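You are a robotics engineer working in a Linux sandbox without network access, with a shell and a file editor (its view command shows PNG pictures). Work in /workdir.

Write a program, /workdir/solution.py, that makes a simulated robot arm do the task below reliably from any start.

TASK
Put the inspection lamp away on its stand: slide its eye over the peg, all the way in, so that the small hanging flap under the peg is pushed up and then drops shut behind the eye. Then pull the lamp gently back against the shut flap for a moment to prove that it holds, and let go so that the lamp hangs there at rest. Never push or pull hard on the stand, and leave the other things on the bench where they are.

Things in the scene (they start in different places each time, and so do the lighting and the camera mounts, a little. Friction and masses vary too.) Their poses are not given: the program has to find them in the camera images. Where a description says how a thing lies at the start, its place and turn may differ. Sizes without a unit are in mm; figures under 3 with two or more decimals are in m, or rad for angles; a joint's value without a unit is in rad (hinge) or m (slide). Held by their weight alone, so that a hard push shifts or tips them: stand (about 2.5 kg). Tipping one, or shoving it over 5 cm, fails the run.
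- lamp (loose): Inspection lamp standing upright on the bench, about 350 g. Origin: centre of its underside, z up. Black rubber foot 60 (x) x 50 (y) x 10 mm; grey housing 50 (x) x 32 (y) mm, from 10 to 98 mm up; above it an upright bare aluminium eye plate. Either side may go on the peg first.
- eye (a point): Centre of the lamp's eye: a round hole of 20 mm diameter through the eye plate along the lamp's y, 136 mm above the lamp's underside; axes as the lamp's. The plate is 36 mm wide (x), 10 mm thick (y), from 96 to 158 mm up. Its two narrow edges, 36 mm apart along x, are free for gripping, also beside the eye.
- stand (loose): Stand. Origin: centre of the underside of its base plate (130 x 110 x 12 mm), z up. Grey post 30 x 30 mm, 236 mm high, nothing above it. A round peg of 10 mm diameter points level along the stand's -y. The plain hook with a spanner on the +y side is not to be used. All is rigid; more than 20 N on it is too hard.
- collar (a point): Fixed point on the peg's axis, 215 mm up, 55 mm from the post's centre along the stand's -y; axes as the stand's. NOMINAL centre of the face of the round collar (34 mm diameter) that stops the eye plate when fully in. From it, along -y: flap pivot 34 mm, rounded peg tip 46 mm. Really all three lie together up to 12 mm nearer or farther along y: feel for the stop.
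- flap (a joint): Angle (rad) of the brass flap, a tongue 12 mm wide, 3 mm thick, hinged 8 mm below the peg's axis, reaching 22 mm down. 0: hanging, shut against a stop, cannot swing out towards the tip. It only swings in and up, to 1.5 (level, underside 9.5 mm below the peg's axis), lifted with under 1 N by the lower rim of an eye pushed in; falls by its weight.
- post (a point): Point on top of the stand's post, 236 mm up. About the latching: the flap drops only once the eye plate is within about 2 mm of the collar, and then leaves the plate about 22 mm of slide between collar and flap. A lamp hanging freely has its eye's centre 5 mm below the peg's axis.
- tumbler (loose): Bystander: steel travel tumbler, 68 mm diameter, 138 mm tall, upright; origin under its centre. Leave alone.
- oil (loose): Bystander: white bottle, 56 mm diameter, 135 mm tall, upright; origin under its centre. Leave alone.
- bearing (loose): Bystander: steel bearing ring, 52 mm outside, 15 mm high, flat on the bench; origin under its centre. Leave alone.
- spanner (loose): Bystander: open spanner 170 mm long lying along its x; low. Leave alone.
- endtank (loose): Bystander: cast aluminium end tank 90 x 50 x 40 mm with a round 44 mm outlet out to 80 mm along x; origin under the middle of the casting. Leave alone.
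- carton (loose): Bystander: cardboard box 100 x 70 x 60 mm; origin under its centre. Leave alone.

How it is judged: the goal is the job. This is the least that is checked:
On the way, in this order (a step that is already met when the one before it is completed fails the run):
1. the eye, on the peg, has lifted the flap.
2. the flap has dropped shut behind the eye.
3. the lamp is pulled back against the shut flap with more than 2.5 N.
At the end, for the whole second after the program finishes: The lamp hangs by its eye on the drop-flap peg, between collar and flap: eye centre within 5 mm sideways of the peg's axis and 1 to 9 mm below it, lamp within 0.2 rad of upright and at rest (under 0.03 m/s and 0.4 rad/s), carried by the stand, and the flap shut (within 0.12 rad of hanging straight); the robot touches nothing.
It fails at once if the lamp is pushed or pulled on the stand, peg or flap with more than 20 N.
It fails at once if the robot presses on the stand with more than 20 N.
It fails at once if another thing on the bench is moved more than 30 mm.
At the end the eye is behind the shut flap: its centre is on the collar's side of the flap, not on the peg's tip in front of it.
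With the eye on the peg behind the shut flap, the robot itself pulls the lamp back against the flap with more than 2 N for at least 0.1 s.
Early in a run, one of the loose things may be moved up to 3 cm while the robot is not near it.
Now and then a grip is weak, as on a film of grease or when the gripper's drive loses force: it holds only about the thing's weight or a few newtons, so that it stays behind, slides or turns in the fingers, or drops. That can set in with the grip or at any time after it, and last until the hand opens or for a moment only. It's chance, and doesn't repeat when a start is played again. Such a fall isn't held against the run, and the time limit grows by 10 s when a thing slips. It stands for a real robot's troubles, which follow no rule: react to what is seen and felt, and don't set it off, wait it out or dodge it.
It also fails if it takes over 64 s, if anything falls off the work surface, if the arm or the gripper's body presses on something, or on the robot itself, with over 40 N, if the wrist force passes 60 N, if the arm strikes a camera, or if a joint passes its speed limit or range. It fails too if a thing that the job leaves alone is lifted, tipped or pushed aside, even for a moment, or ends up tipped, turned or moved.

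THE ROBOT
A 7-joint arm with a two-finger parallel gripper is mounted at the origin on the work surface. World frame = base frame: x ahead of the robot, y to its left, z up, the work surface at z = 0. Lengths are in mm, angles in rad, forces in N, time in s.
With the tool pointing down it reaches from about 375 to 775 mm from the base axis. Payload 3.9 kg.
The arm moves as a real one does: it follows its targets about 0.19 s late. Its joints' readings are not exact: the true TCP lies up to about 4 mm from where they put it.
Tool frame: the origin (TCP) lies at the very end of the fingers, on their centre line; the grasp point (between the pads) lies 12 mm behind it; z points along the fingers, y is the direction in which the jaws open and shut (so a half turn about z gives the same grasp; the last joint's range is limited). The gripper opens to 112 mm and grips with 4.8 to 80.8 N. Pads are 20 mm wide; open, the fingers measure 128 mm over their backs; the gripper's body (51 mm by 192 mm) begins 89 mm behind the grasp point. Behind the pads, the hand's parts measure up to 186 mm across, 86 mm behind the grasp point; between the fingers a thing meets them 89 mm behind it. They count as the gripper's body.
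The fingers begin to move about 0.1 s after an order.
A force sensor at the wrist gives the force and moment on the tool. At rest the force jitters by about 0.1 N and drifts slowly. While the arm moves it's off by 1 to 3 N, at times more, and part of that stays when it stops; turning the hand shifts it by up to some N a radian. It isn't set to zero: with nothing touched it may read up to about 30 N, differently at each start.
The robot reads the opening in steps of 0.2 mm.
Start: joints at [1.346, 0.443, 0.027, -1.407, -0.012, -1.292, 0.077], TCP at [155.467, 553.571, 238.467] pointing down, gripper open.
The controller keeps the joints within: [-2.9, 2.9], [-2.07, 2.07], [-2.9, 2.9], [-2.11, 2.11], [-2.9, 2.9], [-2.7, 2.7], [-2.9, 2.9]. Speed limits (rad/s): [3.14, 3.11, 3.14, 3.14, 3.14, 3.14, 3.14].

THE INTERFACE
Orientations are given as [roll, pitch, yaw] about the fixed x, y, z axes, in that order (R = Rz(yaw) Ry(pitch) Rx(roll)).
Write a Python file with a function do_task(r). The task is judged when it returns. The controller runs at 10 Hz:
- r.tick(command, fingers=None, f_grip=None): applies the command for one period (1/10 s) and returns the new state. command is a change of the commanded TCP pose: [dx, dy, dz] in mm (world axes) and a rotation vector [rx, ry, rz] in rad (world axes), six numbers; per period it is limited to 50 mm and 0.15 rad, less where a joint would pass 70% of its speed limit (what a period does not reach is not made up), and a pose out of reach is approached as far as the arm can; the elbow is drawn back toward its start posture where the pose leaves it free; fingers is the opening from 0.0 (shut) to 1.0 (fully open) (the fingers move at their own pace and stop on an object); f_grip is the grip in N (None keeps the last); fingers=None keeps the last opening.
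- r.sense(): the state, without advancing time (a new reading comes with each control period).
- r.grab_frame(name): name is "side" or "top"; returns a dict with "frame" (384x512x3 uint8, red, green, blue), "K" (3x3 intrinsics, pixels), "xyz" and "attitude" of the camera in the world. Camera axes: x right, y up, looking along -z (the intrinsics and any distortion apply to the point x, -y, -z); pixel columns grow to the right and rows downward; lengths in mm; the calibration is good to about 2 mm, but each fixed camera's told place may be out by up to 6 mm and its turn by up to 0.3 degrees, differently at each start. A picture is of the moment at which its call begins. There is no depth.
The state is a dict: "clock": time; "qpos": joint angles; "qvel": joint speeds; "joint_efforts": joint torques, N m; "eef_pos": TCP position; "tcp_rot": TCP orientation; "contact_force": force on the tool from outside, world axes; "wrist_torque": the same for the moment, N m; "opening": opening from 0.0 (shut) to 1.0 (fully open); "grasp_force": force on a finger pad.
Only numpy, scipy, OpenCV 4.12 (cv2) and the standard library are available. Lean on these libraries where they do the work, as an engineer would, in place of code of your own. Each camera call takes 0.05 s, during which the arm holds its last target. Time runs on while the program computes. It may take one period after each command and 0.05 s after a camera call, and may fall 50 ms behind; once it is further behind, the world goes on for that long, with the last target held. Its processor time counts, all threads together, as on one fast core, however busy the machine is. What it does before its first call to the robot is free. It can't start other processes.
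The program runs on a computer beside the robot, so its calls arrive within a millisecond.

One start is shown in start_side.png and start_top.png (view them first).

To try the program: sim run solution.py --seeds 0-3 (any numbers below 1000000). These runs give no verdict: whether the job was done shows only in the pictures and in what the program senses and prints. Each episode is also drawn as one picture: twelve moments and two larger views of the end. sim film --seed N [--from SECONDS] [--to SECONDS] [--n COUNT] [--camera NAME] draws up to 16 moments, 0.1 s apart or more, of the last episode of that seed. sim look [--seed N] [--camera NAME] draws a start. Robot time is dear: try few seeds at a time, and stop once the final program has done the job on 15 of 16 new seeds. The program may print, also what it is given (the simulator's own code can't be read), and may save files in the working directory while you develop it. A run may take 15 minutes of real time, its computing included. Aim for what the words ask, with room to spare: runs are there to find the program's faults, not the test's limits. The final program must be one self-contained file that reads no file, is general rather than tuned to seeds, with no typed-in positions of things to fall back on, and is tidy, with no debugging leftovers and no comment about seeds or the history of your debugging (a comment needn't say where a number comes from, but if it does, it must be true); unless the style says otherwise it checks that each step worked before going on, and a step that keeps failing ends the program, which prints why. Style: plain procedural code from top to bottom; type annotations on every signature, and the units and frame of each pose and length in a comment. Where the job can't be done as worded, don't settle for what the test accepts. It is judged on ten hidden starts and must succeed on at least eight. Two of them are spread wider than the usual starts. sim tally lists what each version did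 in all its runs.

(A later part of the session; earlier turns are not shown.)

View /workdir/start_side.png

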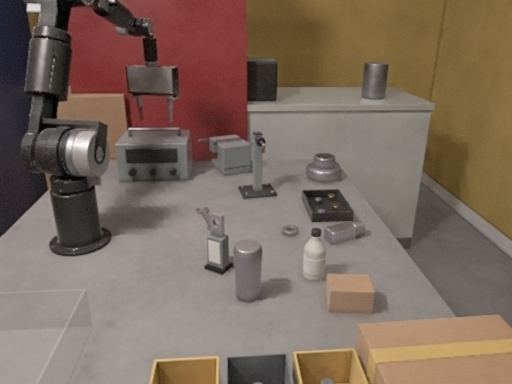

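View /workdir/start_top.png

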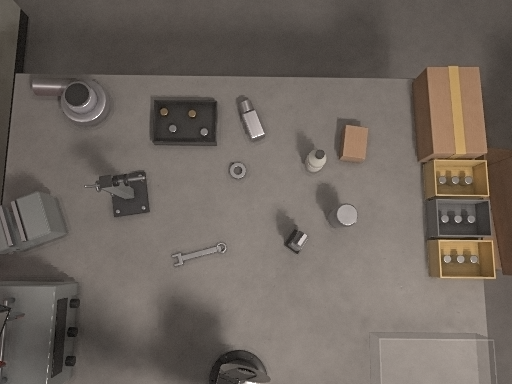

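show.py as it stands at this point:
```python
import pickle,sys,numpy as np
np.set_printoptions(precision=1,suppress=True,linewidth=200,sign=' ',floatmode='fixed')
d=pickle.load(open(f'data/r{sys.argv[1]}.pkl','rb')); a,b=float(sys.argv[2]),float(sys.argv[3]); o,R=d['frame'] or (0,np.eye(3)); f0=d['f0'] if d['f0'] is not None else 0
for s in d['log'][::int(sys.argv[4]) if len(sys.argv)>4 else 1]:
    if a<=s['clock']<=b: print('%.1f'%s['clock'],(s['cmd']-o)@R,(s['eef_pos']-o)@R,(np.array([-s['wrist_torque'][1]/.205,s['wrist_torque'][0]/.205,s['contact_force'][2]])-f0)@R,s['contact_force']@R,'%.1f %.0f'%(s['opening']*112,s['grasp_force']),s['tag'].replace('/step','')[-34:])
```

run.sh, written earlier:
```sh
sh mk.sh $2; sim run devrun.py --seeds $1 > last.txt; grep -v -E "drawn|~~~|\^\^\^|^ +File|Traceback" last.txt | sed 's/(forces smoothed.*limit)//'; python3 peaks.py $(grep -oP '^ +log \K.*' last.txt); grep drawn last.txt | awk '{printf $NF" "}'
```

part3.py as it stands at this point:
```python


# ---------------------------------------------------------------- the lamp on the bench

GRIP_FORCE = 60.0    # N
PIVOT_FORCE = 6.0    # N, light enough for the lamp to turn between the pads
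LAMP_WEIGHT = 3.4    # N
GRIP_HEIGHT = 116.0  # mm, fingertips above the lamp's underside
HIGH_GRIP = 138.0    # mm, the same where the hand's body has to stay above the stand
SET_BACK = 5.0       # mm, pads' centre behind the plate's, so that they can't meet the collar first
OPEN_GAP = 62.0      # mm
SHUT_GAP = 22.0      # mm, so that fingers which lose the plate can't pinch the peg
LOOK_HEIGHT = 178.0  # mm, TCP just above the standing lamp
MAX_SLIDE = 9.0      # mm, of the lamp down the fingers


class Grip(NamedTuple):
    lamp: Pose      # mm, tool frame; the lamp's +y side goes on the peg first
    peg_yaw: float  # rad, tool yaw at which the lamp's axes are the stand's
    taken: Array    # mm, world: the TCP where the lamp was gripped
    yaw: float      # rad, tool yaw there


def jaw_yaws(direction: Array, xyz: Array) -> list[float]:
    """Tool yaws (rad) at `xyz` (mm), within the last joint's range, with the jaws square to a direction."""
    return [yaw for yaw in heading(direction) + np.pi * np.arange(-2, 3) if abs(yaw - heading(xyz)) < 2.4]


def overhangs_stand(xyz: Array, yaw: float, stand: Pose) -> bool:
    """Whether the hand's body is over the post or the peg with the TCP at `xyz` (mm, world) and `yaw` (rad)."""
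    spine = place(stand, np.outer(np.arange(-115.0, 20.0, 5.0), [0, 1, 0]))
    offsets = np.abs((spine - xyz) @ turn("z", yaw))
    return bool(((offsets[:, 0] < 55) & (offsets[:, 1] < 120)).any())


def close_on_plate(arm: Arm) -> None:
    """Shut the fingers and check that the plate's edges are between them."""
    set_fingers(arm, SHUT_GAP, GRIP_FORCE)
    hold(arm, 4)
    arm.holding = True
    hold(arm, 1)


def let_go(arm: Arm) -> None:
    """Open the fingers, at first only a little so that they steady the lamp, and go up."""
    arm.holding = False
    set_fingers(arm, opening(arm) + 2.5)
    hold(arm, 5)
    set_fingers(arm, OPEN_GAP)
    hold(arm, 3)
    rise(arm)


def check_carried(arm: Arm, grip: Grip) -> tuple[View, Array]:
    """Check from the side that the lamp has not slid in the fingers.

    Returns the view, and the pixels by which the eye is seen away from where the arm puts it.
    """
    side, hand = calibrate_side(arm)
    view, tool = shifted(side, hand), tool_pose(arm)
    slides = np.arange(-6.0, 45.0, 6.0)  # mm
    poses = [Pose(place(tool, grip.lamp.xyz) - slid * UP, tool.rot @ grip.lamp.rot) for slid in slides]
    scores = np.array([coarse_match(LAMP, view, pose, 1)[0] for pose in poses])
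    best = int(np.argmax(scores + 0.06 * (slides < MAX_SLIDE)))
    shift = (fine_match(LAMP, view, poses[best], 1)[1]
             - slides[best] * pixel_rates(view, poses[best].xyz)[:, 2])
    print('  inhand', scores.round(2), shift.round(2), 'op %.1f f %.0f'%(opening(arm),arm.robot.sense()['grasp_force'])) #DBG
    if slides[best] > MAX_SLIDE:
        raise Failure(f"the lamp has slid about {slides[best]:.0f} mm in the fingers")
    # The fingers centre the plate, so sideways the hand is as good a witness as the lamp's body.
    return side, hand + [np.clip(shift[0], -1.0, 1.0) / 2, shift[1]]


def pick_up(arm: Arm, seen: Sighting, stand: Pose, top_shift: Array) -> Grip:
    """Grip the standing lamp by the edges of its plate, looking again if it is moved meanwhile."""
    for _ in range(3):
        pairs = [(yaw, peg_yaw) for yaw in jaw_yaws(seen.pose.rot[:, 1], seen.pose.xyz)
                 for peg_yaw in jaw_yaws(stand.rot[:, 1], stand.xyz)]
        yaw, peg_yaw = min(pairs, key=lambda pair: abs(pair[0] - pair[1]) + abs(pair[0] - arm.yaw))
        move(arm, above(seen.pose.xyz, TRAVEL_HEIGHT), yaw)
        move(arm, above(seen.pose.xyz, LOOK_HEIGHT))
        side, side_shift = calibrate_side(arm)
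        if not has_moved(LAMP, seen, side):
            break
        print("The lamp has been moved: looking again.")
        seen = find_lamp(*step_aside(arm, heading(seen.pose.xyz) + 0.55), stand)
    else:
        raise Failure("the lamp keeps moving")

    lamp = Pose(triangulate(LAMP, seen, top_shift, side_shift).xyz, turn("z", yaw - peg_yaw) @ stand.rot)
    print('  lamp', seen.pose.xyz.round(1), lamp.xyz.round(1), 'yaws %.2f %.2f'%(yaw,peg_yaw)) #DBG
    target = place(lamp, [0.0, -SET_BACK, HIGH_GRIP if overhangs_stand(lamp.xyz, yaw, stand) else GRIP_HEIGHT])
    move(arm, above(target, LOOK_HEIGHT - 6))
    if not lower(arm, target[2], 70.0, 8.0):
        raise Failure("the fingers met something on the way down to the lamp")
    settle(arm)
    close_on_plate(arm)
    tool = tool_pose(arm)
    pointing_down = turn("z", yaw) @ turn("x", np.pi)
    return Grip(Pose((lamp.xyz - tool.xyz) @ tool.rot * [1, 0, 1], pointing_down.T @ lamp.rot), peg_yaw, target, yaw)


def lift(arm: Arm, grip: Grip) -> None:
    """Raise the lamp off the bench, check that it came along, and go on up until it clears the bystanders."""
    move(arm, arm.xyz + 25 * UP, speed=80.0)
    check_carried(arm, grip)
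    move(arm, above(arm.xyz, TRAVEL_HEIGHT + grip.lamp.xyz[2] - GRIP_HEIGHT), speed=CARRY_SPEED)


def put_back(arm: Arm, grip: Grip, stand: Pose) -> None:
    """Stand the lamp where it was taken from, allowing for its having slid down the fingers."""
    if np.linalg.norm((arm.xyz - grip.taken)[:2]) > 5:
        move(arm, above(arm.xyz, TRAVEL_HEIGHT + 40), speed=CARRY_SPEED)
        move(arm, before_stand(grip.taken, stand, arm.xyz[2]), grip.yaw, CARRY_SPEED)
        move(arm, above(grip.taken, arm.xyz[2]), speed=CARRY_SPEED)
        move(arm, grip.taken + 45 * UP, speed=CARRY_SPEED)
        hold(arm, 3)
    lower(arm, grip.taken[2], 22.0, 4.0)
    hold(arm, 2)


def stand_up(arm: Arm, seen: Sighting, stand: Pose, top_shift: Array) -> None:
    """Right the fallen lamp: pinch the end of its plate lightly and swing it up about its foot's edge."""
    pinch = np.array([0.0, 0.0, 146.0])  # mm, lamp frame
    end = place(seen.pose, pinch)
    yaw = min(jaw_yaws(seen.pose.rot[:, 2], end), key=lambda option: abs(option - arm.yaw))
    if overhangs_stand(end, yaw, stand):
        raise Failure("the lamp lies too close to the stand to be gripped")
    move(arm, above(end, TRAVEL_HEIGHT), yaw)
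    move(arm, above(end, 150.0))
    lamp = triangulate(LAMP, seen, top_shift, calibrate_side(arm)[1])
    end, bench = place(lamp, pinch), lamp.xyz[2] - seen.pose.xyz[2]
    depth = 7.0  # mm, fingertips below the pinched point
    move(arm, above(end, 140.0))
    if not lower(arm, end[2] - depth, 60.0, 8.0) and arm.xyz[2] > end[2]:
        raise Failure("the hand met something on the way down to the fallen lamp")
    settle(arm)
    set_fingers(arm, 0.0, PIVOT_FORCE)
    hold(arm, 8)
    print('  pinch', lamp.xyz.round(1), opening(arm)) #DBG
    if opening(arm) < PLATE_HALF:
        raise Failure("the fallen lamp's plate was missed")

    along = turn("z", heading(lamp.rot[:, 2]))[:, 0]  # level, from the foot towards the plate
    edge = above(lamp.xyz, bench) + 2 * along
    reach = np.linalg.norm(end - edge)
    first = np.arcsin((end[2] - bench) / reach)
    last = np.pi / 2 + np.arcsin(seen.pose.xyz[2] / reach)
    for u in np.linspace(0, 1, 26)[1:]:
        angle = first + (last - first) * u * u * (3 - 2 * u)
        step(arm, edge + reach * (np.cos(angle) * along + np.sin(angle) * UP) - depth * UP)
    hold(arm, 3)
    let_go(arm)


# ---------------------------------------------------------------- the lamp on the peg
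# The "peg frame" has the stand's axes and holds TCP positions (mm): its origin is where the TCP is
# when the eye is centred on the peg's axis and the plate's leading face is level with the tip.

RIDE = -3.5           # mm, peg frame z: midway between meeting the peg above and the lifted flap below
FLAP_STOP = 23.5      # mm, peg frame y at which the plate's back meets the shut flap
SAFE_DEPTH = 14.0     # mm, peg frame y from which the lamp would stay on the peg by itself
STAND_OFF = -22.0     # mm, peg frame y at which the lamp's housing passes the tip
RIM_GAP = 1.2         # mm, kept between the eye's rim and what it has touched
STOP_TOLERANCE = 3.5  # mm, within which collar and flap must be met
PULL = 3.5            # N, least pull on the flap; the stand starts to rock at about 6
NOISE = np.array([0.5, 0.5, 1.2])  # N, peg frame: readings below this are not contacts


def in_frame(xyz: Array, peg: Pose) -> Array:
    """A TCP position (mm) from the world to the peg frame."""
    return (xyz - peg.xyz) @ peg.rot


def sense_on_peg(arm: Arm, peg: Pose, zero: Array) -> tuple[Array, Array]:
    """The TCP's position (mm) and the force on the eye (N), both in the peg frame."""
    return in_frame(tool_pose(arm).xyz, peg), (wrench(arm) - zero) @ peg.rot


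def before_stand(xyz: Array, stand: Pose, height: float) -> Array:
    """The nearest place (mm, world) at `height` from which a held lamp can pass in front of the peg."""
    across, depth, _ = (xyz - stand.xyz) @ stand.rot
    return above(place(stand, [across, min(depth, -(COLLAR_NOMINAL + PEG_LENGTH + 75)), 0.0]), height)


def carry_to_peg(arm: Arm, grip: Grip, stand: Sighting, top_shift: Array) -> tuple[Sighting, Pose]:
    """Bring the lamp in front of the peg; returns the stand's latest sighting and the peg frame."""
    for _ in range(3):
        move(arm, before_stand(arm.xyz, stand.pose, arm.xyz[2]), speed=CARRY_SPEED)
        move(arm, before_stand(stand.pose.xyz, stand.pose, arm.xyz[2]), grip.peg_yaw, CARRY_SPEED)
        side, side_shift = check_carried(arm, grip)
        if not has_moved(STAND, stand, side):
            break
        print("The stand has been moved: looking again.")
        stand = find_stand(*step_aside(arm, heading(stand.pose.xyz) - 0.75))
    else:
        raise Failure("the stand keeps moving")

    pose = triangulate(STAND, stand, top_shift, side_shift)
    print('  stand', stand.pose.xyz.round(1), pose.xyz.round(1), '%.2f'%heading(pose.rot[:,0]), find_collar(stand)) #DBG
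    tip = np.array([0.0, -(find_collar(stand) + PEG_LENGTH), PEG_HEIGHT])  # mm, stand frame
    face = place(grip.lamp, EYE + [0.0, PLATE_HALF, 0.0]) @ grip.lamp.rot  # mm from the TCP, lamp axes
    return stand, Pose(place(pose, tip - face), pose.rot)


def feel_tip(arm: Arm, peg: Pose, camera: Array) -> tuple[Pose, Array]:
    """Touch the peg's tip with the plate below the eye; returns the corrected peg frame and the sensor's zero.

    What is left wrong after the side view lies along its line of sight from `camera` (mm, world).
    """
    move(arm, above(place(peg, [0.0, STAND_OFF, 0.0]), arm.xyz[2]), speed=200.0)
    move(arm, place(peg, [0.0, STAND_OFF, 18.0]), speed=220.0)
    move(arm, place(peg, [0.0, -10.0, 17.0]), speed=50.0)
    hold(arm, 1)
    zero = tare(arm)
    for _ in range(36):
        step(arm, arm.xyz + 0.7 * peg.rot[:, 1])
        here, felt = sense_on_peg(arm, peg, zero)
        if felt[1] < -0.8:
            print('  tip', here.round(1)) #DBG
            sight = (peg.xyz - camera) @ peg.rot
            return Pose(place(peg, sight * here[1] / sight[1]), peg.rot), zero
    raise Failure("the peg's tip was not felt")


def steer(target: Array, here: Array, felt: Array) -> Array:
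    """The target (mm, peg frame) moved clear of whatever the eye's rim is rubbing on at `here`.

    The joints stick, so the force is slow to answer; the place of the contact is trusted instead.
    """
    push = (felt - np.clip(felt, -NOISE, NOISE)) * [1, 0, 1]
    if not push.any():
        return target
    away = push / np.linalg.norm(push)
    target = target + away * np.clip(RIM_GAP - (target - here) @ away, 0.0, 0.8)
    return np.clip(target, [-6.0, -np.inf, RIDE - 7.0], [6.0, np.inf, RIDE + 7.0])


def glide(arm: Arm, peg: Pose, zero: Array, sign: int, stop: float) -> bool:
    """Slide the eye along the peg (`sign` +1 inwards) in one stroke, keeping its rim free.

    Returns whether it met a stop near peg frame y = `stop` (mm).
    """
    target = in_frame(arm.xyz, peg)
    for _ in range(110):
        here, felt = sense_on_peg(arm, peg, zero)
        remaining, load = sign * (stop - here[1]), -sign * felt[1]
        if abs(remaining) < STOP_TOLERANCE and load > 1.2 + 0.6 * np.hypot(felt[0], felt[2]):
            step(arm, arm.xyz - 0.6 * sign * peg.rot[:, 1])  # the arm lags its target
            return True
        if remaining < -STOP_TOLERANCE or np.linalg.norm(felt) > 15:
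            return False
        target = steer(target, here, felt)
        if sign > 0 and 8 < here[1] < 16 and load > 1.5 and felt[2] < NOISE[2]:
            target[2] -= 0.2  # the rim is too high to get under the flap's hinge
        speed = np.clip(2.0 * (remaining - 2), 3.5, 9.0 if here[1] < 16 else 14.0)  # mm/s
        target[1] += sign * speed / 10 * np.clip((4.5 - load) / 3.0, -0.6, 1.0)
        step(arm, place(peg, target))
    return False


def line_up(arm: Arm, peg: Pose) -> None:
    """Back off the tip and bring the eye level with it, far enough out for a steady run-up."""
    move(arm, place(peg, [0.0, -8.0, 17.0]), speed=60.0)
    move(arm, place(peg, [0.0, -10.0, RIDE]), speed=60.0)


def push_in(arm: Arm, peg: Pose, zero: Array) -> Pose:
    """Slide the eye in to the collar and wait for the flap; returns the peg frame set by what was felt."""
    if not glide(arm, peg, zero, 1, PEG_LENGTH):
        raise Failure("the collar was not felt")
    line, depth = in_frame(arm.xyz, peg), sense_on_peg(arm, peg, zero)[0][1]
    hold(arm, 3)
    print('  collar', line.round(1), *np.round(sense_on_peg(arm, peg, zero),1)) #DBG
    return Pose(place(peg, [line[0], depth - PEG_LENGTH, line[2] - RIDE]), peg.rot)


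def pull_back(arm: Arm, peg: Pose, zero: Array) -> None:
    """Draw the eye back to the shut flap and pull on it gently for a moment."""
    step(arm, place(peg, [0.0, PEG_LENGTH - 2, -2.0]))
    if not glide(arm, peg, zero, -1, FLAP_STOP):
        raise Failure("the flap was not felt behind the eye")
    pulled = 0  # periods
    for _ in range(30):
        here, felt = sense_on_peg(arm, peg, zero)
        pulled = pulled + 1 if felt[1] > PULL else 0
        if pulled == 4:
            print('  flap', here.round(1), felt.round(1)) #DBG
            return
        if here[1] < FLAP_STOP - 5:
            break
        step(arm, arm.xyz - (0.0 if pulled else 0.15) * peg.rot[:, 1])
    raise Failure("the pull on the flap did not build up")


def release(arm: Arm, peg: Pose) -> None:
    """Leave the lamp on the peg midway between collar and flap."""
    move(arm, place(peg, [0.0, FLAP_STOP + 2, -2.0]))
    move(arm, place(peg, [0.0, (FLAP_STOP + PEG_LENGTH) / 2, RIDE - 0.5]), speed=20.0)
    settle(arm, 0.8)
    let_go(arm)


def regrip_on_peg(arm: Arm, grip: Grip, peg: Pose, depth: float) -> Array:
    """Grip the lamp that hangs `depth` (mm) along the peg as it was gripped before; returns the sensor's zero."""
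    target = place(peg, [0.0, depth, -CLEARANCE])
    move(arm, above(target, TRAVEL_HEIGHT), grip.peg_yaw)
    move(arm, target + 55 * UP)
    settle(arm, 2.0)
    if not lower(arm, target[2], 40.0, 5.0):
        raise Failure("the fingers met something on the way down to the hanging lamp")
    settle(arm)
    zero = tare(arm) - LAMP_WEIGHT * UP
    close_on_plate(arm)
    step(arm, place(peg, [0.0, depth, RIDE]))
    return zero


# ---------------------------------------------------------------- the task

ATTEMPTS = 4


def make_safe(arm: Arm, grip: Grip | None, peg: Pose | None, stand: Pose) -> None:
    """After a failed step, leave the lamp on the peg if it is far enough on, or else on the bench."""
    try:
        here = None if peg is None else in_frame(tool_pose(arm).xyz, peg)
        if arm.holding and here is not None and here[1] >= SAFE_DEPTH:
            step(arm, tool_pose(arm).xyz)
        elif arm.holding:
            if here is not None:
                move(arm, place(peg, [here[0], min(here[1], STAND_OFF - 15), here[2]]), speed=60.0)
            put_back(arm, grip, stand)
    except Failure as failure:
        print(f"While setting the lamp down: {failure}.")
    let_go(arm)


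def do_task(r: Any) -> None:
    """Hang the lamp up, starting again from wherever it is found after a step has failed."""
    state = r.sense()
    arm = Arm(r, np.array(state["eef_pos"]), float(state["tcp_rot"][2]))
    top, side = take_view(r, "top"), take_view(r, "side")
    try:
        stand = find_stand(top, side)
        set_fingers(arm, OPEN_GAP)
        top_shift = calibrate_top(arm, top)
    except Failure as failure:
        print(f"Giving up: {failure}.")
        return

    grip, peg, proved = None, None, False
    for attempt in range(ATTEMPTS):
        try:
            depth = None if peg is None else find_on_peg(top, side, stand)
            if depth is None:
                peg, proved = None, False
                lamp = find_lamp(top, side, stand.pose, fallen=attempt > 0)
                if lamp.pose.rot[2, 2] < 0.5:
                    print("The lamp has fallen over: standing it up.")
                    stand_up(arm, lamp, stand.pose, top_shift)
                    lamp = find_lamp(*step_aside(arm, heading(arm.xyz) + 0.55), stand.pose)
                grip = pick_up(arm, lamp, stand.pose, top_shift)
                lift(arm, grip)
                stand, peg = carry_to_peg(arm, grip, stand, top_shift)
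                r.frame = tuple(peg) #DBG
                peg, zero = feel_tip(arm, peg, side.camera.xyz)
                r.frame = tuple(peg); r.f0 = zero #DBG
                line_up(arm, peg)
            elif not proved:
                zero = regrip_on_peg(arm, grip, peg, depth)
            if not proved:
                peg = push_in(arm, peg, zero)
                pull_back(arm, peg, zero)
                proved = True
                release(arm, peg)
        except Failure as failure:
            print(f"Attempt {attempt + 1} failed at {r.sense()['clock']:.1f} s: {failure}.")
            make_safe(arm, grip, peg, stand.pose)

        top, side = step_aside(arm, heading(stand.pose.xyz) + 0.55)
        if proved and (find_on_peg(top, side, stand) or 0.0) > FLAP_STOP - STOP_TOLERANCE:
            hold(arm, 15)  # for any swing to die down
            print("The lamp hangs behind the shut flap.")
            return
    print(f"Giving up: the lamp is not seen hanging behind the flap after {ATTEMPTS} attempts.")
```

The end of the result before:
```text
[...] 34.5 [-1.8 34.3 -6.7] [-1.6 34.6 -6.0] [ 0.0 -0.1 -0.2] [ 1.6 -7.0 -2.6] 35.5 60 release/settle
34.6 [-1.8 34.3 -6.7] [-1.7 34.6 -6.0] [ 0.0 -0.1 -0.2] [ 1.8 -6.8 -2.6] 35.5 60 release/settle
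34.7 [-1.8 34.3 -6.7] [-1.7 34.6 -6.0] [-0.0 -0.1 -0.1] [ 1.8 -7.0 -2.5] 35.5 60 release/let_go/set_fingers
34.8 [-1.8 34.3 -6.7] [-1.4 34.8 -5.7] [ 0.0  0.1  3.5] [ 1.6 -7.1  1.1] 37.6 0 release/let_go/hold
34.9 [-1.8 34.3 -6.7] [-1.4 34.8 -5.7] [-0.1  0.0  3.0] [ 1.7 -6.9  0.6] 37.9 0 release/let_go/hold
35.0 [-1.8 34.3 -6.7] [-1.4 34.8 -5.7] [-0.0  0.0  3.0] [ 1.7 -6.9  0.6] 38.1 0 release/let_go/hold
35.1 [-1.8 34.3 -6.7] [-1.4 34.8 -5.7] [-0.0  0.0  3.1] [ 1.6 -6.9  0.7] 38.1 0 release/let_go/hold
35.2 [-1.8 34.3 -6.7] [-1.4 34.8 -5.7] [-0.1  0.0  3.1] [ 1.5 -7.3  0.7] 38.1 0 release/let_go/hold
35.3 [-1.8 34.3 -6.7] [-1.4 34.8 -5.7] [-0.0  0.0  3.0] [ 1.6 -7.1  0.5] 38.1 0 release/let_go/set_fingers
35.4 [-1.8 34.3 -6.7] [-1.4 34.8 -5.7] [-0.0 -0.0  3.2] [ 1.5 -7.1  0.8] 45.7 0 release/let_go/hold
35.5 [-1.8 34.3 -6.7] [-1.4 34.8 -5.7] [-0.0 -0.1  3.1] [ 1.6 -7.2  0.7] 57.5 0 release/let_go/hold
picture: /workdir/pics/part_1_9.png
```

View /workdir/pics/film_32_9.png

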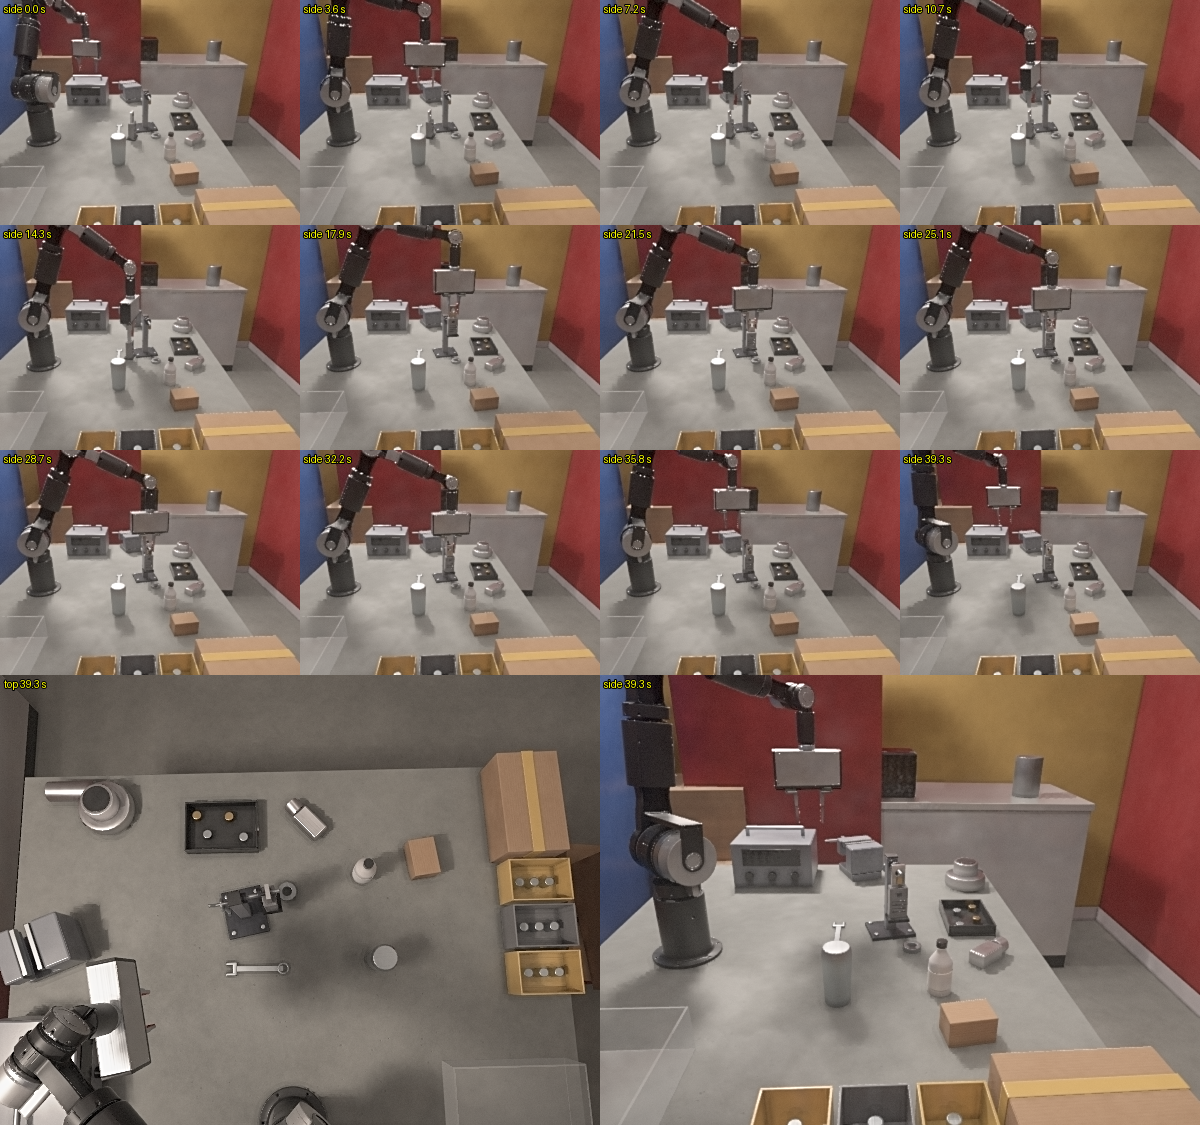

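```bash
cd /workdir; python3 - <<'E'
s=open('part3.py').read()
s=s.replace("8 < here[1] < 16","6 < here[1] < 16")
s=s.replace("[0.0, PEG_LENGTH - 2, -2.0]","[0.0, PEG_LENGTH - 2, RIDE_BACK]").replace("[0.0, FLAP_STOP + 2, -2.0]","[0.0, FLAP_STOP + 2, RIDE_BACK]")
s=s.replace("FLAP_STOP = 23.5 ","RIDE_BACK = -2.7      # mm, the same once the flap is down\nFLAP_STOP = 23.5 ")
s=s.replace('np.array(state["eef_pos"]), float','state["eef_pos"] + START_SAG * UP, float')
s=s.replace("ATTEMPTS = 4\n","ATTEMPTS = 4\nSTART_SAG = 0.6  # mm by which the TCP hangs below its target until the arm first moves\n")
open('part3.py','w').write(s)
E
cat > injA.py <<'E'

_n=[0]
def inject(s,st,c,f,g):
    if 'carry_to_peg' in st:
        _n[0]+=1
        if _n[0]==9: print('INJECT drop'); return c,0.42,g
    return c,f,g
E
cat > injB.py <<'E'

_cc,_pb,_k=check_carried,pull_back,[0,0]
def check_carried(arm,grip):
    o=_cc(arm,grip); _k[0]+=1
    if _k[0]==2: raise Failure('INJECTED slide')
    return o
def pull_back(arm,peg,zero):
    _k[1]+=1
    if _k[1]==1:
        glide(arm,peg,zero,-1,FLAP_STOP); raise Failure('INJECTED weak pull')
    _pb(arm,peg,zero)
E
sh run.sh 13-15 injA.py;echo; sh run.sh 16 injB.py
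```

```text
seed 13: ran (50.3 s, 8.45 s of it while the program computed)
  peaks : {'wrist_N': 5.08, 'joint_speed': 0.69}
  printed:
      hand 0.51 [-0.27 -1.52]
      found 0.34 [557. -81.   0.] [0. 0. 1.]
      hand 0.33 [-0.23 -0.9 ]
      lamp [557.4 -81.3   0. ] [552.8 -81.8  -1.2] yaws 0.32 1.40
      hand 0.38 [-1.27 -0.71]
      inhand [ 0.31  0.33  0.28  0.11 -0.   -0.02 -0.01  0.    0.03] [ 0.94 -0.34] op 35.3 f 60
    INJECT drop
    Attempt 1 failed at 11.6 s: the plate is not between the fingers (opening 42.9 mm).
      found 0.29 [668.  -5.  30.] [ 0.98  0.17 -0.06]
    The lamp has fallen over: standing it up.
    Attempt 2 failed at 21.7 s: the arm did not reach [812.  19. 150.].
      found 0.29 [668.  -4.  30.] [ 0.98  0.17 -0.06]
    The lamp has fallen over: standing it up.
    Attempt 3 failed at 33.2 s: the arm did not reach [812.  18. 150.].
      found 0.29 [668.  -4.  30.] [ 0.98  0.17 -0.06]
    The lamp has fallen over: standing it up.
    Attempt 4 failed at 44.4 s: the arm did not reach [813.  13. 150.].
    Giving up: the lamp is not seen hanging behind the flap after 4 attempts.
    END t=49.0
    log 3895_-250
seed 14: ran (61.78 s, 1.48 s of it while the program computed)
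  peaks : {'wrist_N': 14.81, 'joint_speed': 0.54}
  printed:
      hand 0.57 [-1.86  1.28]
      found 0.44 [ 393. -345.    0.] [0. 0. 1.]
      hand 0.42 [-2.   2.1]
      lamp [ 393.4 -345.3    0. ] [ 3.967e+02 -3.496e+02 -1.000e-01] yaws -0.72 -1.31
      hand 0.45 [-2.17  1.99]
      inhand [0.35 0.36 0.3  0.16 0.06 0.06 0.06 0.06 0.04] [ 0.39 -0.32] op 35.5 f 60
    INJECT drop
    Attempt 1 failed at 12.9 s: the plate is not between the fingers (opening 43.1 mm).
      found 0.38 [ 540. -136.   30.] [ 0.84  0.54 -0.06]
    The lamp has fallen over: standing it up.
      hand 0.29 [-0.53  1.47]
      pinch [ 542.2 -141.9   31. ] 9.945120428189115
      found 0.44 [ 513. -156.   -0.] [0. 0. 1.]
      hand 0.47 [-1.81  2.05]
      lamp [ 513.  -155.6   -0. ] [ 517.  -161.3    4.9] yaws -0.95 -1.31
      hand 0.49 [-1.9   1.82]
      inhand [0.23 0.33 0.34 0.28 0.11 0.09 0.11 0.1  0.08] [0.08 0.68] op 35.5 f 60
      hand 0.45 [-1.28  2.19]
      inhand [0.27 0.35 0.34 0.2  0.06 0.03 0.05 0.06 0.06] [0.71 0.16] op 35.5 f 60
    The stand has been moved: looking again.
      hand 0.46 [-1.34  2.31]
      inhand [0.31 0.4  0.38 0.21 0.06 0.08 0.08 0.1  0.09] [0.61 0.24] op 35.5 f 60
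      stand [456.5 175.4   0. ] [460.  171.1   4.5] 0.26 55.0
      tip [ 0.4 -1.4 17.1]
      collar [ 0.  45.2 -3.5] [ 0.2 45.7 -3.3] [ 0.2 -0.4 -0.3]
      flap [ 0.2 23.  -2.7] [ 0.9  6.6 -2.6]
      onpeg 0.32 [-0.4 30.6  0. ]
    The lamp hangs behind the shut flap.
    END t=60.5
    log 3863_-226
seed 15: ran (53.51 s, 3.76 s of it while the program computed)
  peaks : {'wrist_N': 47.24, 'joint_speed': 0.5}
  printed:
      hand 0.55 [ 0.07 -0.19]
      found 0.39 [ 470. -171.    0.] [0. 0. 1.]
      hand 0.46 [-0.47  1.5 ]
    The lamp has been moved: looking again.
      found 0.41 [ 456. -195.    0.] [0. 0. 1.]
      hand 0.50 [-0.69  1.16]
      lamp [ 455.6 -195.3    0. ] [ 457.9 -194.7   -1.7] yaws -0.92 -1.89
      hand 0.49 [-0.54  1.2 ]
      inhand [0.32 0.33 0.27 0.16 0.07 0.07 0.04 0.04 0.03] [-0.   -0.98] op 35.5 f 60
    INJECT drop
    Attempt 1 failed at 16.8 s: the plate is not between the fingers (opening 43.1 mm).
      found 0.40 [611. -57.  26.] [ 0.73  0.68 -0.1 ]
    The lamp has fallen over: standing it up.
      hand 0.40 [0.54 0.91]
    Attempt 2 failed at 26.2 s: the hand met something on the way down to the fallen lamp.
      found 0.39 [611. -57.  26.] [ 0.73  0.68 -0.1 ]
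    The lamp has fallen over: standing it up.
      hand 0.40 [0.51 0.94]
    Attempt 3 failed at 37.0 s: the hand met something on the way down to the fallen lamp.
      found 0.45 [618. -66.  26.] [ 0.68  0.73 -0.1 ]
    The lamp has fallen over: standing it up.
      hand 0.43 [0.41 0.95]
    Attempt 4 failed at 47.8 s: the hand met something on the way down to the fallen lamp.
    Giving up: the lamp is not seen hanging behind the flap after 4 attempts.
    END t=52.2
    log 3626_-182
3 run
3863_-226 set_fingers@0.4 calibrate_top@0.5 pick_up@3.8 lift@10.4 carry_to_peg@12.0 make_safe@13.0 step_aside@14.0 stand_up@16.5 step_aside@28.2 pick_up@29.5 lift@34.7 carry_to_peg@36.3 feel_tip@41.5[0.5 1.8 1.3] line_up@44.5 push_in@45.4[0.6 4.6 1.6] pull_back@51.5[0.9 6.6 2.6] release@54.9[0.9 6.6 5. ] step_aside@57.8 hold@59.1
/workdir/pics/film_35_13.png /workdir/pics/film_35_14.png /workdir/pics/film_35_15.png 
seed 16: stopped at 64.00 s: out of time (64.0 s, 0.59 s of it while the program computed)
  peaks : {'wrist_N': 16.9, 'joint_speed': 0.47}
  printed:
      hand 0.55 [2.52 1.8 ]
      found 0.40 [ 526. -141.    0.] [0. 0. 1.]
      hand 0.42 [-1.53  0.75]
    The lamp has been moved: looking again.
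      found 0.41 [ 527. -110.    0.] [0. 0. 1.]
      hand 0.42 [-1.34  0.88]
      lamp [ 526.9 -109.8    0. ] [ 532.2 -103.1    2.5] yaws 1.97 1.45
      hand 0.44 [-1.39  0.79]
      inhand [ 0.23  0.28  0.27  0.13  0.06  0.03  0.02 -0.03 -0.02] [ 0.28 -0.  ] op 35.5 f 60
      hand 0.41 [-1.78  0.81]
      inhand [0.35 0.39 0.34 0.17 0.09 0.1  0.12 0.1  0.06] [1.34 0.07] op 35.5 f 60
    Attempt 1 failed at 14.6 s: INJECTED slide.
      found 0.42 [ 527. -110.    0.] [0. 0. 1.]
      hand 0.43 [-1.38  0.8 ]
      lamp [ 526.9 -109.8    0. ] [ 532.3 -103.     2.1] yaws 1.99 1.45
      hand 0.44 [-1.34  0.78]
      inhand [ 0.28  0.3   0.29  0.16  0.06  0.03  0.02 -0.03 -0.02] [ 0.16 -0.09] op 35.5 f 60
      hand 0.40 [-1.81  0.71]
      inhand [0.35 0.41 0.34 0.22 0.13 0.12 0.13 0.11 0.06] [1.35 0.15] op 35.5 f 60
      stand [482.1 162.    0. ] [485.4 167.1   4.2] -0.12 54.0
      tip [ 0.2 -2.9 16.9]
      collar [-0.2 45.1 -6.3] [-0.1 45.5 -6.3] [ 1.3 -6.   0.9]
    Attempt 2 failed at 43.4 s: INJECTED weak pull.
      onpeg 0.38 [ 1.1 21.5  0. ]
      collar [ 0.  43.8 -3.5] [ 0.  43.5 -3.4] [-0.4 -4.   1.5]
      flap [ 0.9 23.5 -2.2] [-0.8  4.9  0.4]
      onpeg 0.38 [ 1.3 32.1  0. ]
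1 run
/workdir/pics/film_36_16.png
```

View /workdir/pics/film_35_13.png

View /workdir/pics/film_35_15.png

```bash
cd /workdir; python3 show.py 3626_-182 23.5 26.6; python3 show.py 3863_-226 13 30 4
```

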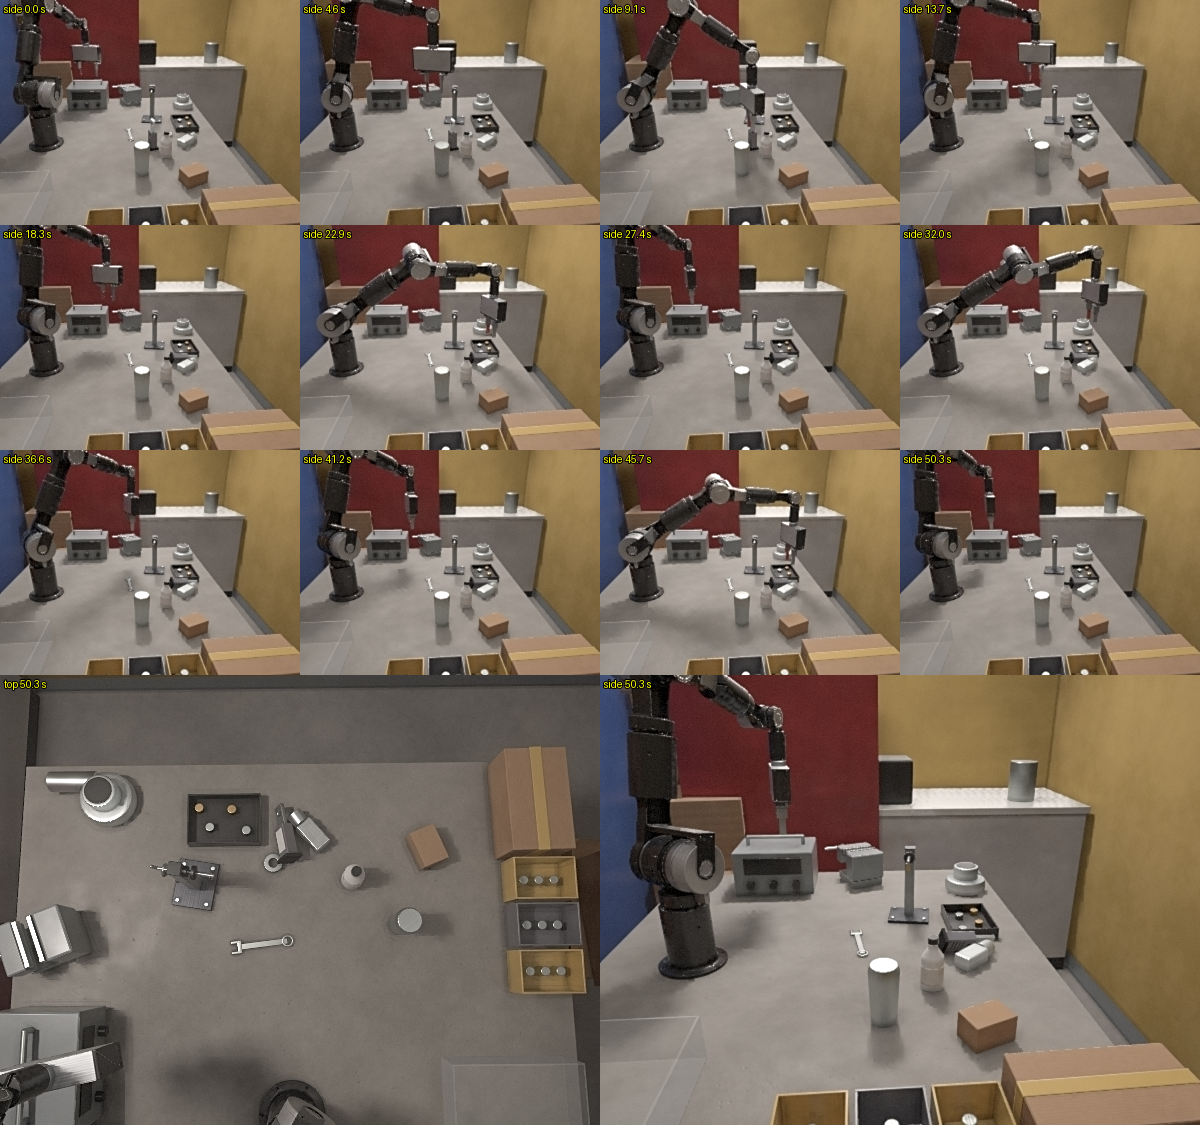

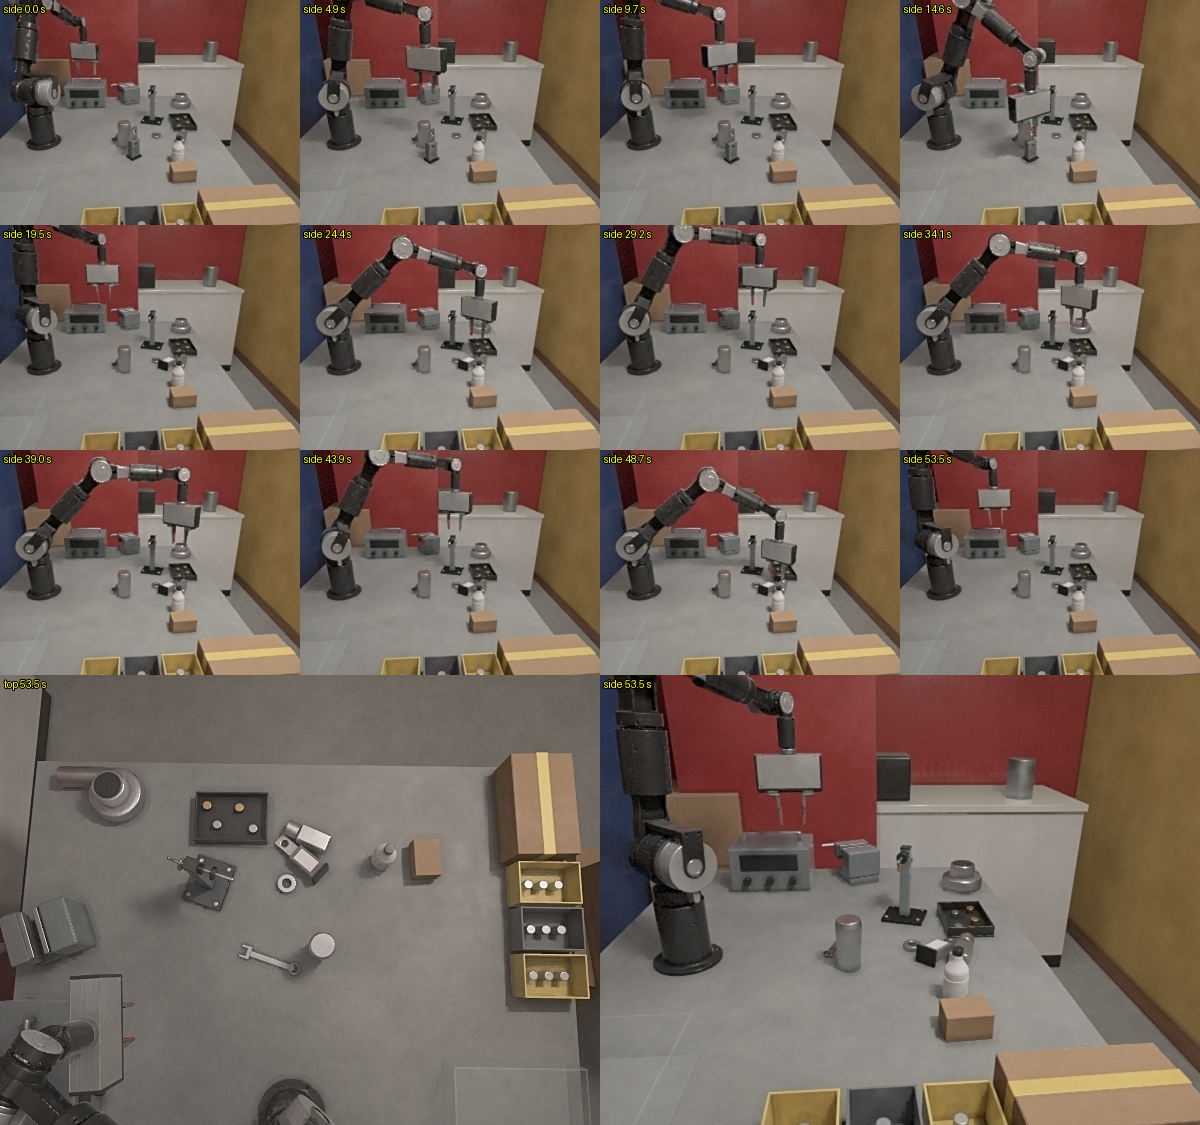

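```text
23.6 [ 708.5   49.8  149.4] [ 709.5   50.9  158.8] [ 0.2 -0.1  2.7] [-2.5 -3.0  2.7] 62.0 0 stand_up/calibrate_side/settle
23.7 [ 708.5   49.8  149.4] [ 709.4   50.9  154.2] [ 0.2 -0.0  3.0] [-2.6 -2.6  3.0] 62.0 0 stand_up/calibrate_side/settle
23.8 [ 708.5   49.8  149.4] [ 709.1   50.0  152.2] [ 0.2 -0.3  3.1] [-2.7 -2.7  3.1] 62.0 0 stand_up/calibrate_side/settle
23.9 [ 708.5   49.8  149.4] [ 708.8   50.2  150.8] [ 0.2 -0.2  3.0] [-2.7 -2.6  3.0] 62.0 0 stand_up/calibrate_side/settle
24.0 [ 708.5   49.8  149.4] [ 708.7   50.3  149.9] [ 0.2 -0.2  3.4] [-2.5 -2.1  3.4] 62.0 0 stand_up/calibrate_side/settle
24.1 [ 710.8   47.8  146.8] [ 708.6   50.1  149.0] [ 0.2 -0.1  3.3] [-2.6 -2.4  3.3] 62.0 0 stand_up/move
24.2 [ 715.1   44.2  142.0] [ 709.1   49.2  148.9] [ 0.2 -0.1  3.6] [-2.7 -2.2  3.6] 62.0 0 stand_up/move
24.3 [ 717.4   42.2  139.4] [ 710.3   47.0  146.0] [ 0.2 -0.2  3.6] [-3.5 -2.5  3.6] 62.0 0 stand_up/move
24.4 [ 717.4   42.2  133.4] [ 713.7   44.4  142.3] [ 0.3 -0.2  3.0] [-2.1 -2.7  3.0] 62.0 0 stand_up/lower
24.5 [ 717.4   42.2  127.4] [ 716.0   42.9  137.9] [ 0.2 -0.2  2.6] [-2.4 -2.6  2.6] 62.0 0 stand_up/lower
24.6 [ 717.4   42.2  121.4] [ 718.9   42.7  134.2] [ 0.4 -0.1  3.8] [-1.2 -2.4  3.8] 62.0 0 stand_up/lower
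24.7 [ 717.4   42.2  115.4] [ 719.5   42.8  128.8] [ 0.2 -0.2  3.1] [-2.1 -1.9  3.1] 62.0 0 stand_up/lower
24.8 [ 717.4   42.2  109.4] [ 718.6   42.7  122.2] [ 0.2 -0.2  2.5] [-2.0 -2.7  2.5] 62.0 0 stand_up/lower
24.9 [ 717.4   42.2  103.4] [ 718.2   42.7  115.7] [ 0.2 -0.2  3.7] [-2.7 -3.0  3.7] 62.0 0 stand_up/lower
25.0 [ 717.4   42.2   97.4] [ 718.0   42.7  109.5] [ 0.3 -0.2  3.5] [-2.2 -2.2  3.5] 62.0 0 stand_up/lower
25.1 [ 717.4   42.2   91.4] [ 717.8   42.6  103.4] [ 0.2 -0.2  3.2] [-3.0 -2.9  3.2] 62.0 0 stand_up/lower
25.2 [ 717.4   42.2   85.4] [ 717.7   42.6   97.3] [ 0.2 -0.2  3.5] [-2.2 -2.2  3.5] 62.0 0 stand_up/lower
25.3 [ 717.4   42.2   79.4] [ 717.7   42.6   91.3] [ 0.2 -0.1  3.2] [-3.0 -2.7  3.2] 62.0 0 stand_up/lower
25.4 [ 717.4   42.2   73.4] [ 717.6   42.6   85.2] [ 0.2 -0.2  3.9] [-2.4 -2.1  3.9] 62.0 0 stand_up/lower
25.5 [ 717.4   42.2   67.4] [ 717.6   42.6   79.2] [ 0.2 -0.2  3.6] [-2.5 -2.6  3.6] 62.0 0 stand_up/lower
25.6 [ 717.4   42.2   61.4] [ 717.6   42.6   73.2] [ 0.3 -0.1  2.8] [-3.0 -2.9  2.8] 62.0 0 stand_up/lower
25.7 [ 717.4   42.2   55.4] [ 717.6   42.5   67.2] [ 0.3 -0.2  2.6] [-2.7 -2.9  2.6] 62.0 0 stand_up/lower
25.8 [ 717.4   42.2   49.4] [ 717.6   42.6   61.2] [ 0.3 -0.2  3.0] [-2.5 -2.8  3.0] 62.0 0 stand_up/lower
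25.9 [ 717.4   42.2   43.4] [ 717.6   42.6   55.2] [ 0.2 -0.2  2.8] [-2.5 -2.8  2.8] 62.0 0 stand_up/lower
26.0 [ 717.4   42.2   37.4] [ 717.6   42.6   49.2] [ 0.2 -0.2  3.8] [-2.4 -2.6  3.8] 62.0 0 stand_up/lower
26.1 [ 717.4   42.2   31.4] [ 718.1   42.7   44.7] [-2.6  1.8 39.2] [-9.0  2.7 39.2] 62.0 18 stand_up/lower
26.2 [ 717.4   42.2   44.1] [ 719.8   42.9   44.5] [-5.6  1.4 44.6] [-13.2   3.1  44.6] 61.8 21 stand_up/lower
26.3 [ 717.4   42.2   44.1] [ 720.1   43.0   44.5] [-5.4 -0.4 44.0] [-12.9   1.4  44.0] 61.8 21 make_safe/let_go/set_fingers
26.4 [ 717.4   42.2   44.1] [ 719.9   43.6   44.5] [-4.8  0.5 49.5] [-13.1   3.0  49.5] 63.9 24 make_safe/let_go/hold
26.5 [ 717.4   42.2   44.1] [ 719.6   43.7   44.6] [-4.3  0.7 43.8] [-12.2   2.1  43.8] 64.2 21 make_safe/let_go/hold
13.2 [ -43.6 -212.3   85.8] [ -45.6 -217.6   89.3] [ 0.2  0.2  4.6] [ 6.0  3.4 -1.7] 45.7 0 make_safe/let_go/hold
13.6 [ -43.6 -212.3   85.8] [ -43.9 -213.0   86.8] [-0.0 -0.1  4.2] [ 4.8  2.2 -2.1] 45.7 0 make_safe/let_go/set_fingers
14.0 [ -41.8 -208.0   85.8] [ -43.4 -212.0   86.4] [-0.0 -0.1  4.5] [ 5.2  2.1 -1.7] 62.0 0 step_aside/move
14.4 [ -14.8 -118.7   85.8] [ -28.0 -169.8   86.4] [-0.0 -0.3  3.9] [ 5.8  2.1 -2.3] 62.0 0 step_aside/move
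14.8 [-8.8 42.3 85.8] [ -4.6 -36.5  86.5] [ 0.2 -0.1  4.2] [ 4.9  1.6 -2.1] 62.0 0 step_aside/move
15.2 [-59.2 199.6  85.8] [-28.7 130.6  86.7] [ 0.2  0.1  4.8] [ 4.8  2.3 -1.5] 62.0 0 step_aside/move
15.6 [-128.7  294.9   85.8] [-95.8 257.4  87.0] [-0.0  0.3  4.6] [ 4.4  2.3 -1.7] 62.0 0 step_aside/move
16.0 [-151.5  316.6   85.8] [-146.1  313.1   87.2] [-0.2  0.1  4.1] [ 4.4  3.5 -2.1] 62.0 0 step_aside/hold
16.8 [-116.4  299.7   85.8] [-140.6  311.8   87.2] [-0.1 -0.1  4.9] [ 4.7  2.8 -1.4] 62.0 0 stand_up/move
17.2 [-33.3 240.6  85.8] [-77.8 279.9  87.2] [-0.0  0.1  4.7] [ 4.6  2.7 -1.6] 62.0 0 stand_up/move
17.6 [  56.8  130.3   85.8] [  14.7  195.4   87.4] [ 0.2  0.1  4.9] [ 4.5  1.5 -1.3] 62.0 0 stand_up/move
18.0 [115.5  -9.1  85.8] [ 92.5  62.9  87.7] [ 0.3 -0.1  4.6] [ 6.4  2.5 -1.7] 62.0 0 stand_up/move
18.4 [ 134.3 -123.3   85.8] [129.7 -69.7  87.6] [ 0.4 -0.2  3.6] [ 3.8  1.3 -2.6] 62.0 0 stand_up/move
18.8 [ 135.7 -155.3   71.8] [ 136.5 -144.9   86.8] [ 0.6 -0.4  5.6] [ 5.5  1.9 -0.7] 62.0 0 stand_up/move
19.2 [ 135.7 -155.3  -49.2] [ 138.4 -156.7    0.4] [ 0.3 -0.2  4.1] [ 4.2  0.6 -2.2] 62.0 0 stand_up/move
19.6 [ 135.7 -155.3  -49.2] [ 136.6 -155.8  -45.9] [ 0.3 -0.0  4.2] [ 4.7  2.1 -2.0] 62.0 0 stand_up/calibrate_side/settle
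20.1 [ 135.8 -159.7  -56.6] [ 136.1 -155.7  -49.5] [ 0.3 -0.0  4.6] [ 5.1  2.6 -1.7] 62.0 0 stand_up/move
20.5 [ 135.9 -161.3  -77.2] [ 136.5 -159.8  -65.8] [ 0.3 -0.0  3.7] [ 4.7  2.6 -2.5] 62.0 0 stand_up/lower
20.9 [ 135.9 -161.3 -101.2] [ 135.6 -162.4  -89.4] [ 0.2 -0.0  4.3] [ 5.5  2.2 -2.0] 62.0 0 stand_up/lower
21.3 [ 135.9 -161.3 -125.2] [ 136.1 -161.0 -113.4] [ 0.3 -0.0  4.1] [ 4.6  2.4 -2.1] 62.0 0 stand_up/lower
21.7 [ 135.9 -161.3 -149.2] [ 136.1 -161.0 -137.4] [ 0.3 -0.0  4.7] [ 5.2  2.1 -1.6] 62.0 0 stand_up/lower
22.1 [ 135.9 -161.3 -173.2] [ 136.1 -161.0 -161.4] [ 0.3 -0.1  4.0] [ 5.2  2.2 -2.2] 62.0 0 stand_up/lower
22.5 [ 135.9 -161.3 -183.5] [ 135.8 -160.9 -181.6] [ 0.3 -0.0  3.9] [ 5.0  2.7 -2.4] 62.0 0 stand_up/settle
22.9 [ 135.9 -161.3 -183.5] [ 135.9 -160.9 -182.8] [ 0.3 -0.0  4.4] [ 5.2  2.2 -1.8] 54.2 0 stand_up/hold
23.3 [ 135.9 -161.3 -183.5] [ 135.6 -160.9 -183.1] [ 0.7 -0.2  4.9] [ 5.3  2.1 -1.4] 9.9 6 stand_up/hold
23.7 [ 135.7 -161.3 -182.4] [ 135.5 -160.8 -183.2] [ 2.8 -1.0  6.0] [ 7.5  1.6 -0.2] 9.9 6 stand_up
24.1 [ 130.4 -163.3 -159.6] [ 132.5 -160.2 -177.2] [ 0.7 -0.5  2.2] [ 5.7  1.9 -4.1] 9.9 6 stand_up
24.5 [ 110.9 -170.4 -119.4] [ 125.0 -164.4 -137.0] [ 1.2  0.8  3.1] [ 5.8  3.9 -3.1] 9.9 6 stand_up
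24.9 [  72.8 -184.4  -82.0] [  92.1 -177.3  -97.3] [ 0.1  0.8  3.2] [ 4.7  2.6 -3.1] 9.9 6 stand_up
25.3 [  25.6 -201.7  -62.6] [  47.4 -193.7  -68.9] [ 0.2 -0.2  0.4] [ 5.6  2.3 -5.8] 9.9 6 stand_up
25.7 [ -12.7 -215.7  -60.9] [   3.3 -209.4  -60.0] [ 0.2 -0.1  0.1] [ 4.5  2.4 -6.1] 9.9 6 stand_up
26.1 [ -27.8 -221.3  -63.4] [ -23.2 -219.4  -62.0] [ 0.1 -0.2 -0.0] [ 4.5  2.0 -6.3] 9.9 6 stand_up
26.5 [ -27.8 -221.3  -63.4] [ -27.4 -220.9  -62.9] [ 0.3 -0.1  0.0] [ 5.0  2.1 -6.2] 9.9 6 stand_up/let_go/set_fingers
26.9 [ -27.8 -221.3  -63.4] [ -27.7 -221.4  -62.4] [ 0.3 -0.0  4.4] [ 5.0  2.2 -1.9] 12.5 0 stand_up/let_go/hold
27.3 [ -27.8 -221.3  -63.4] [ -28.1 -221.9  -62.4] [ 0.3 -0.0  4.3] [ 5.1  2.1 -1.9] 32.0 0 stand_up/let_go/hold
27.7 [ -27.8 -221.3   -4.7] [ -29.8 -220.9  -49.6] [ 0.3 -0.1  4.2] [ 5.3  2.4 -2.1] 62.0 0 stand_up/let_go/rise/move
28.1 [ -27.8 -221.3   85.8] [ -26.5 -219.5   54.3] [ 0.4 -0.0  4.7] [ 5.6  1.8 -1.5] 62.0 0 stand_up/let_go/rise/move
28.5 [ -21.5 -112.0   85.8] [ -23.1 -181.2   86.5] [ 0.4 -0.6  4.4] [ 4.9  0.0 -1.8] 62.0 0 step_aside/move
28.9 [-56.3  37.8  85.8] [-35.0 -25.3  88.0] [ 0.4  0.3  4.9] [ 3.7  1.7 -1.4] 62.0 0 step_aside/move
29.5 [-67.3  60.7  85.8] [-67.5  63.1  86.4] [ 0.3  0.0  4.4] [ 4.8  2.1 -1.8] 62.0 0 pick_up/move
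29.9 [-50.5  21.2  85.8] [-59.8  46.6  88.0] [ 0.2  0.2  4.4] [ 4.5  2.8 -1.9] 62.0 0 pick_up/move
```

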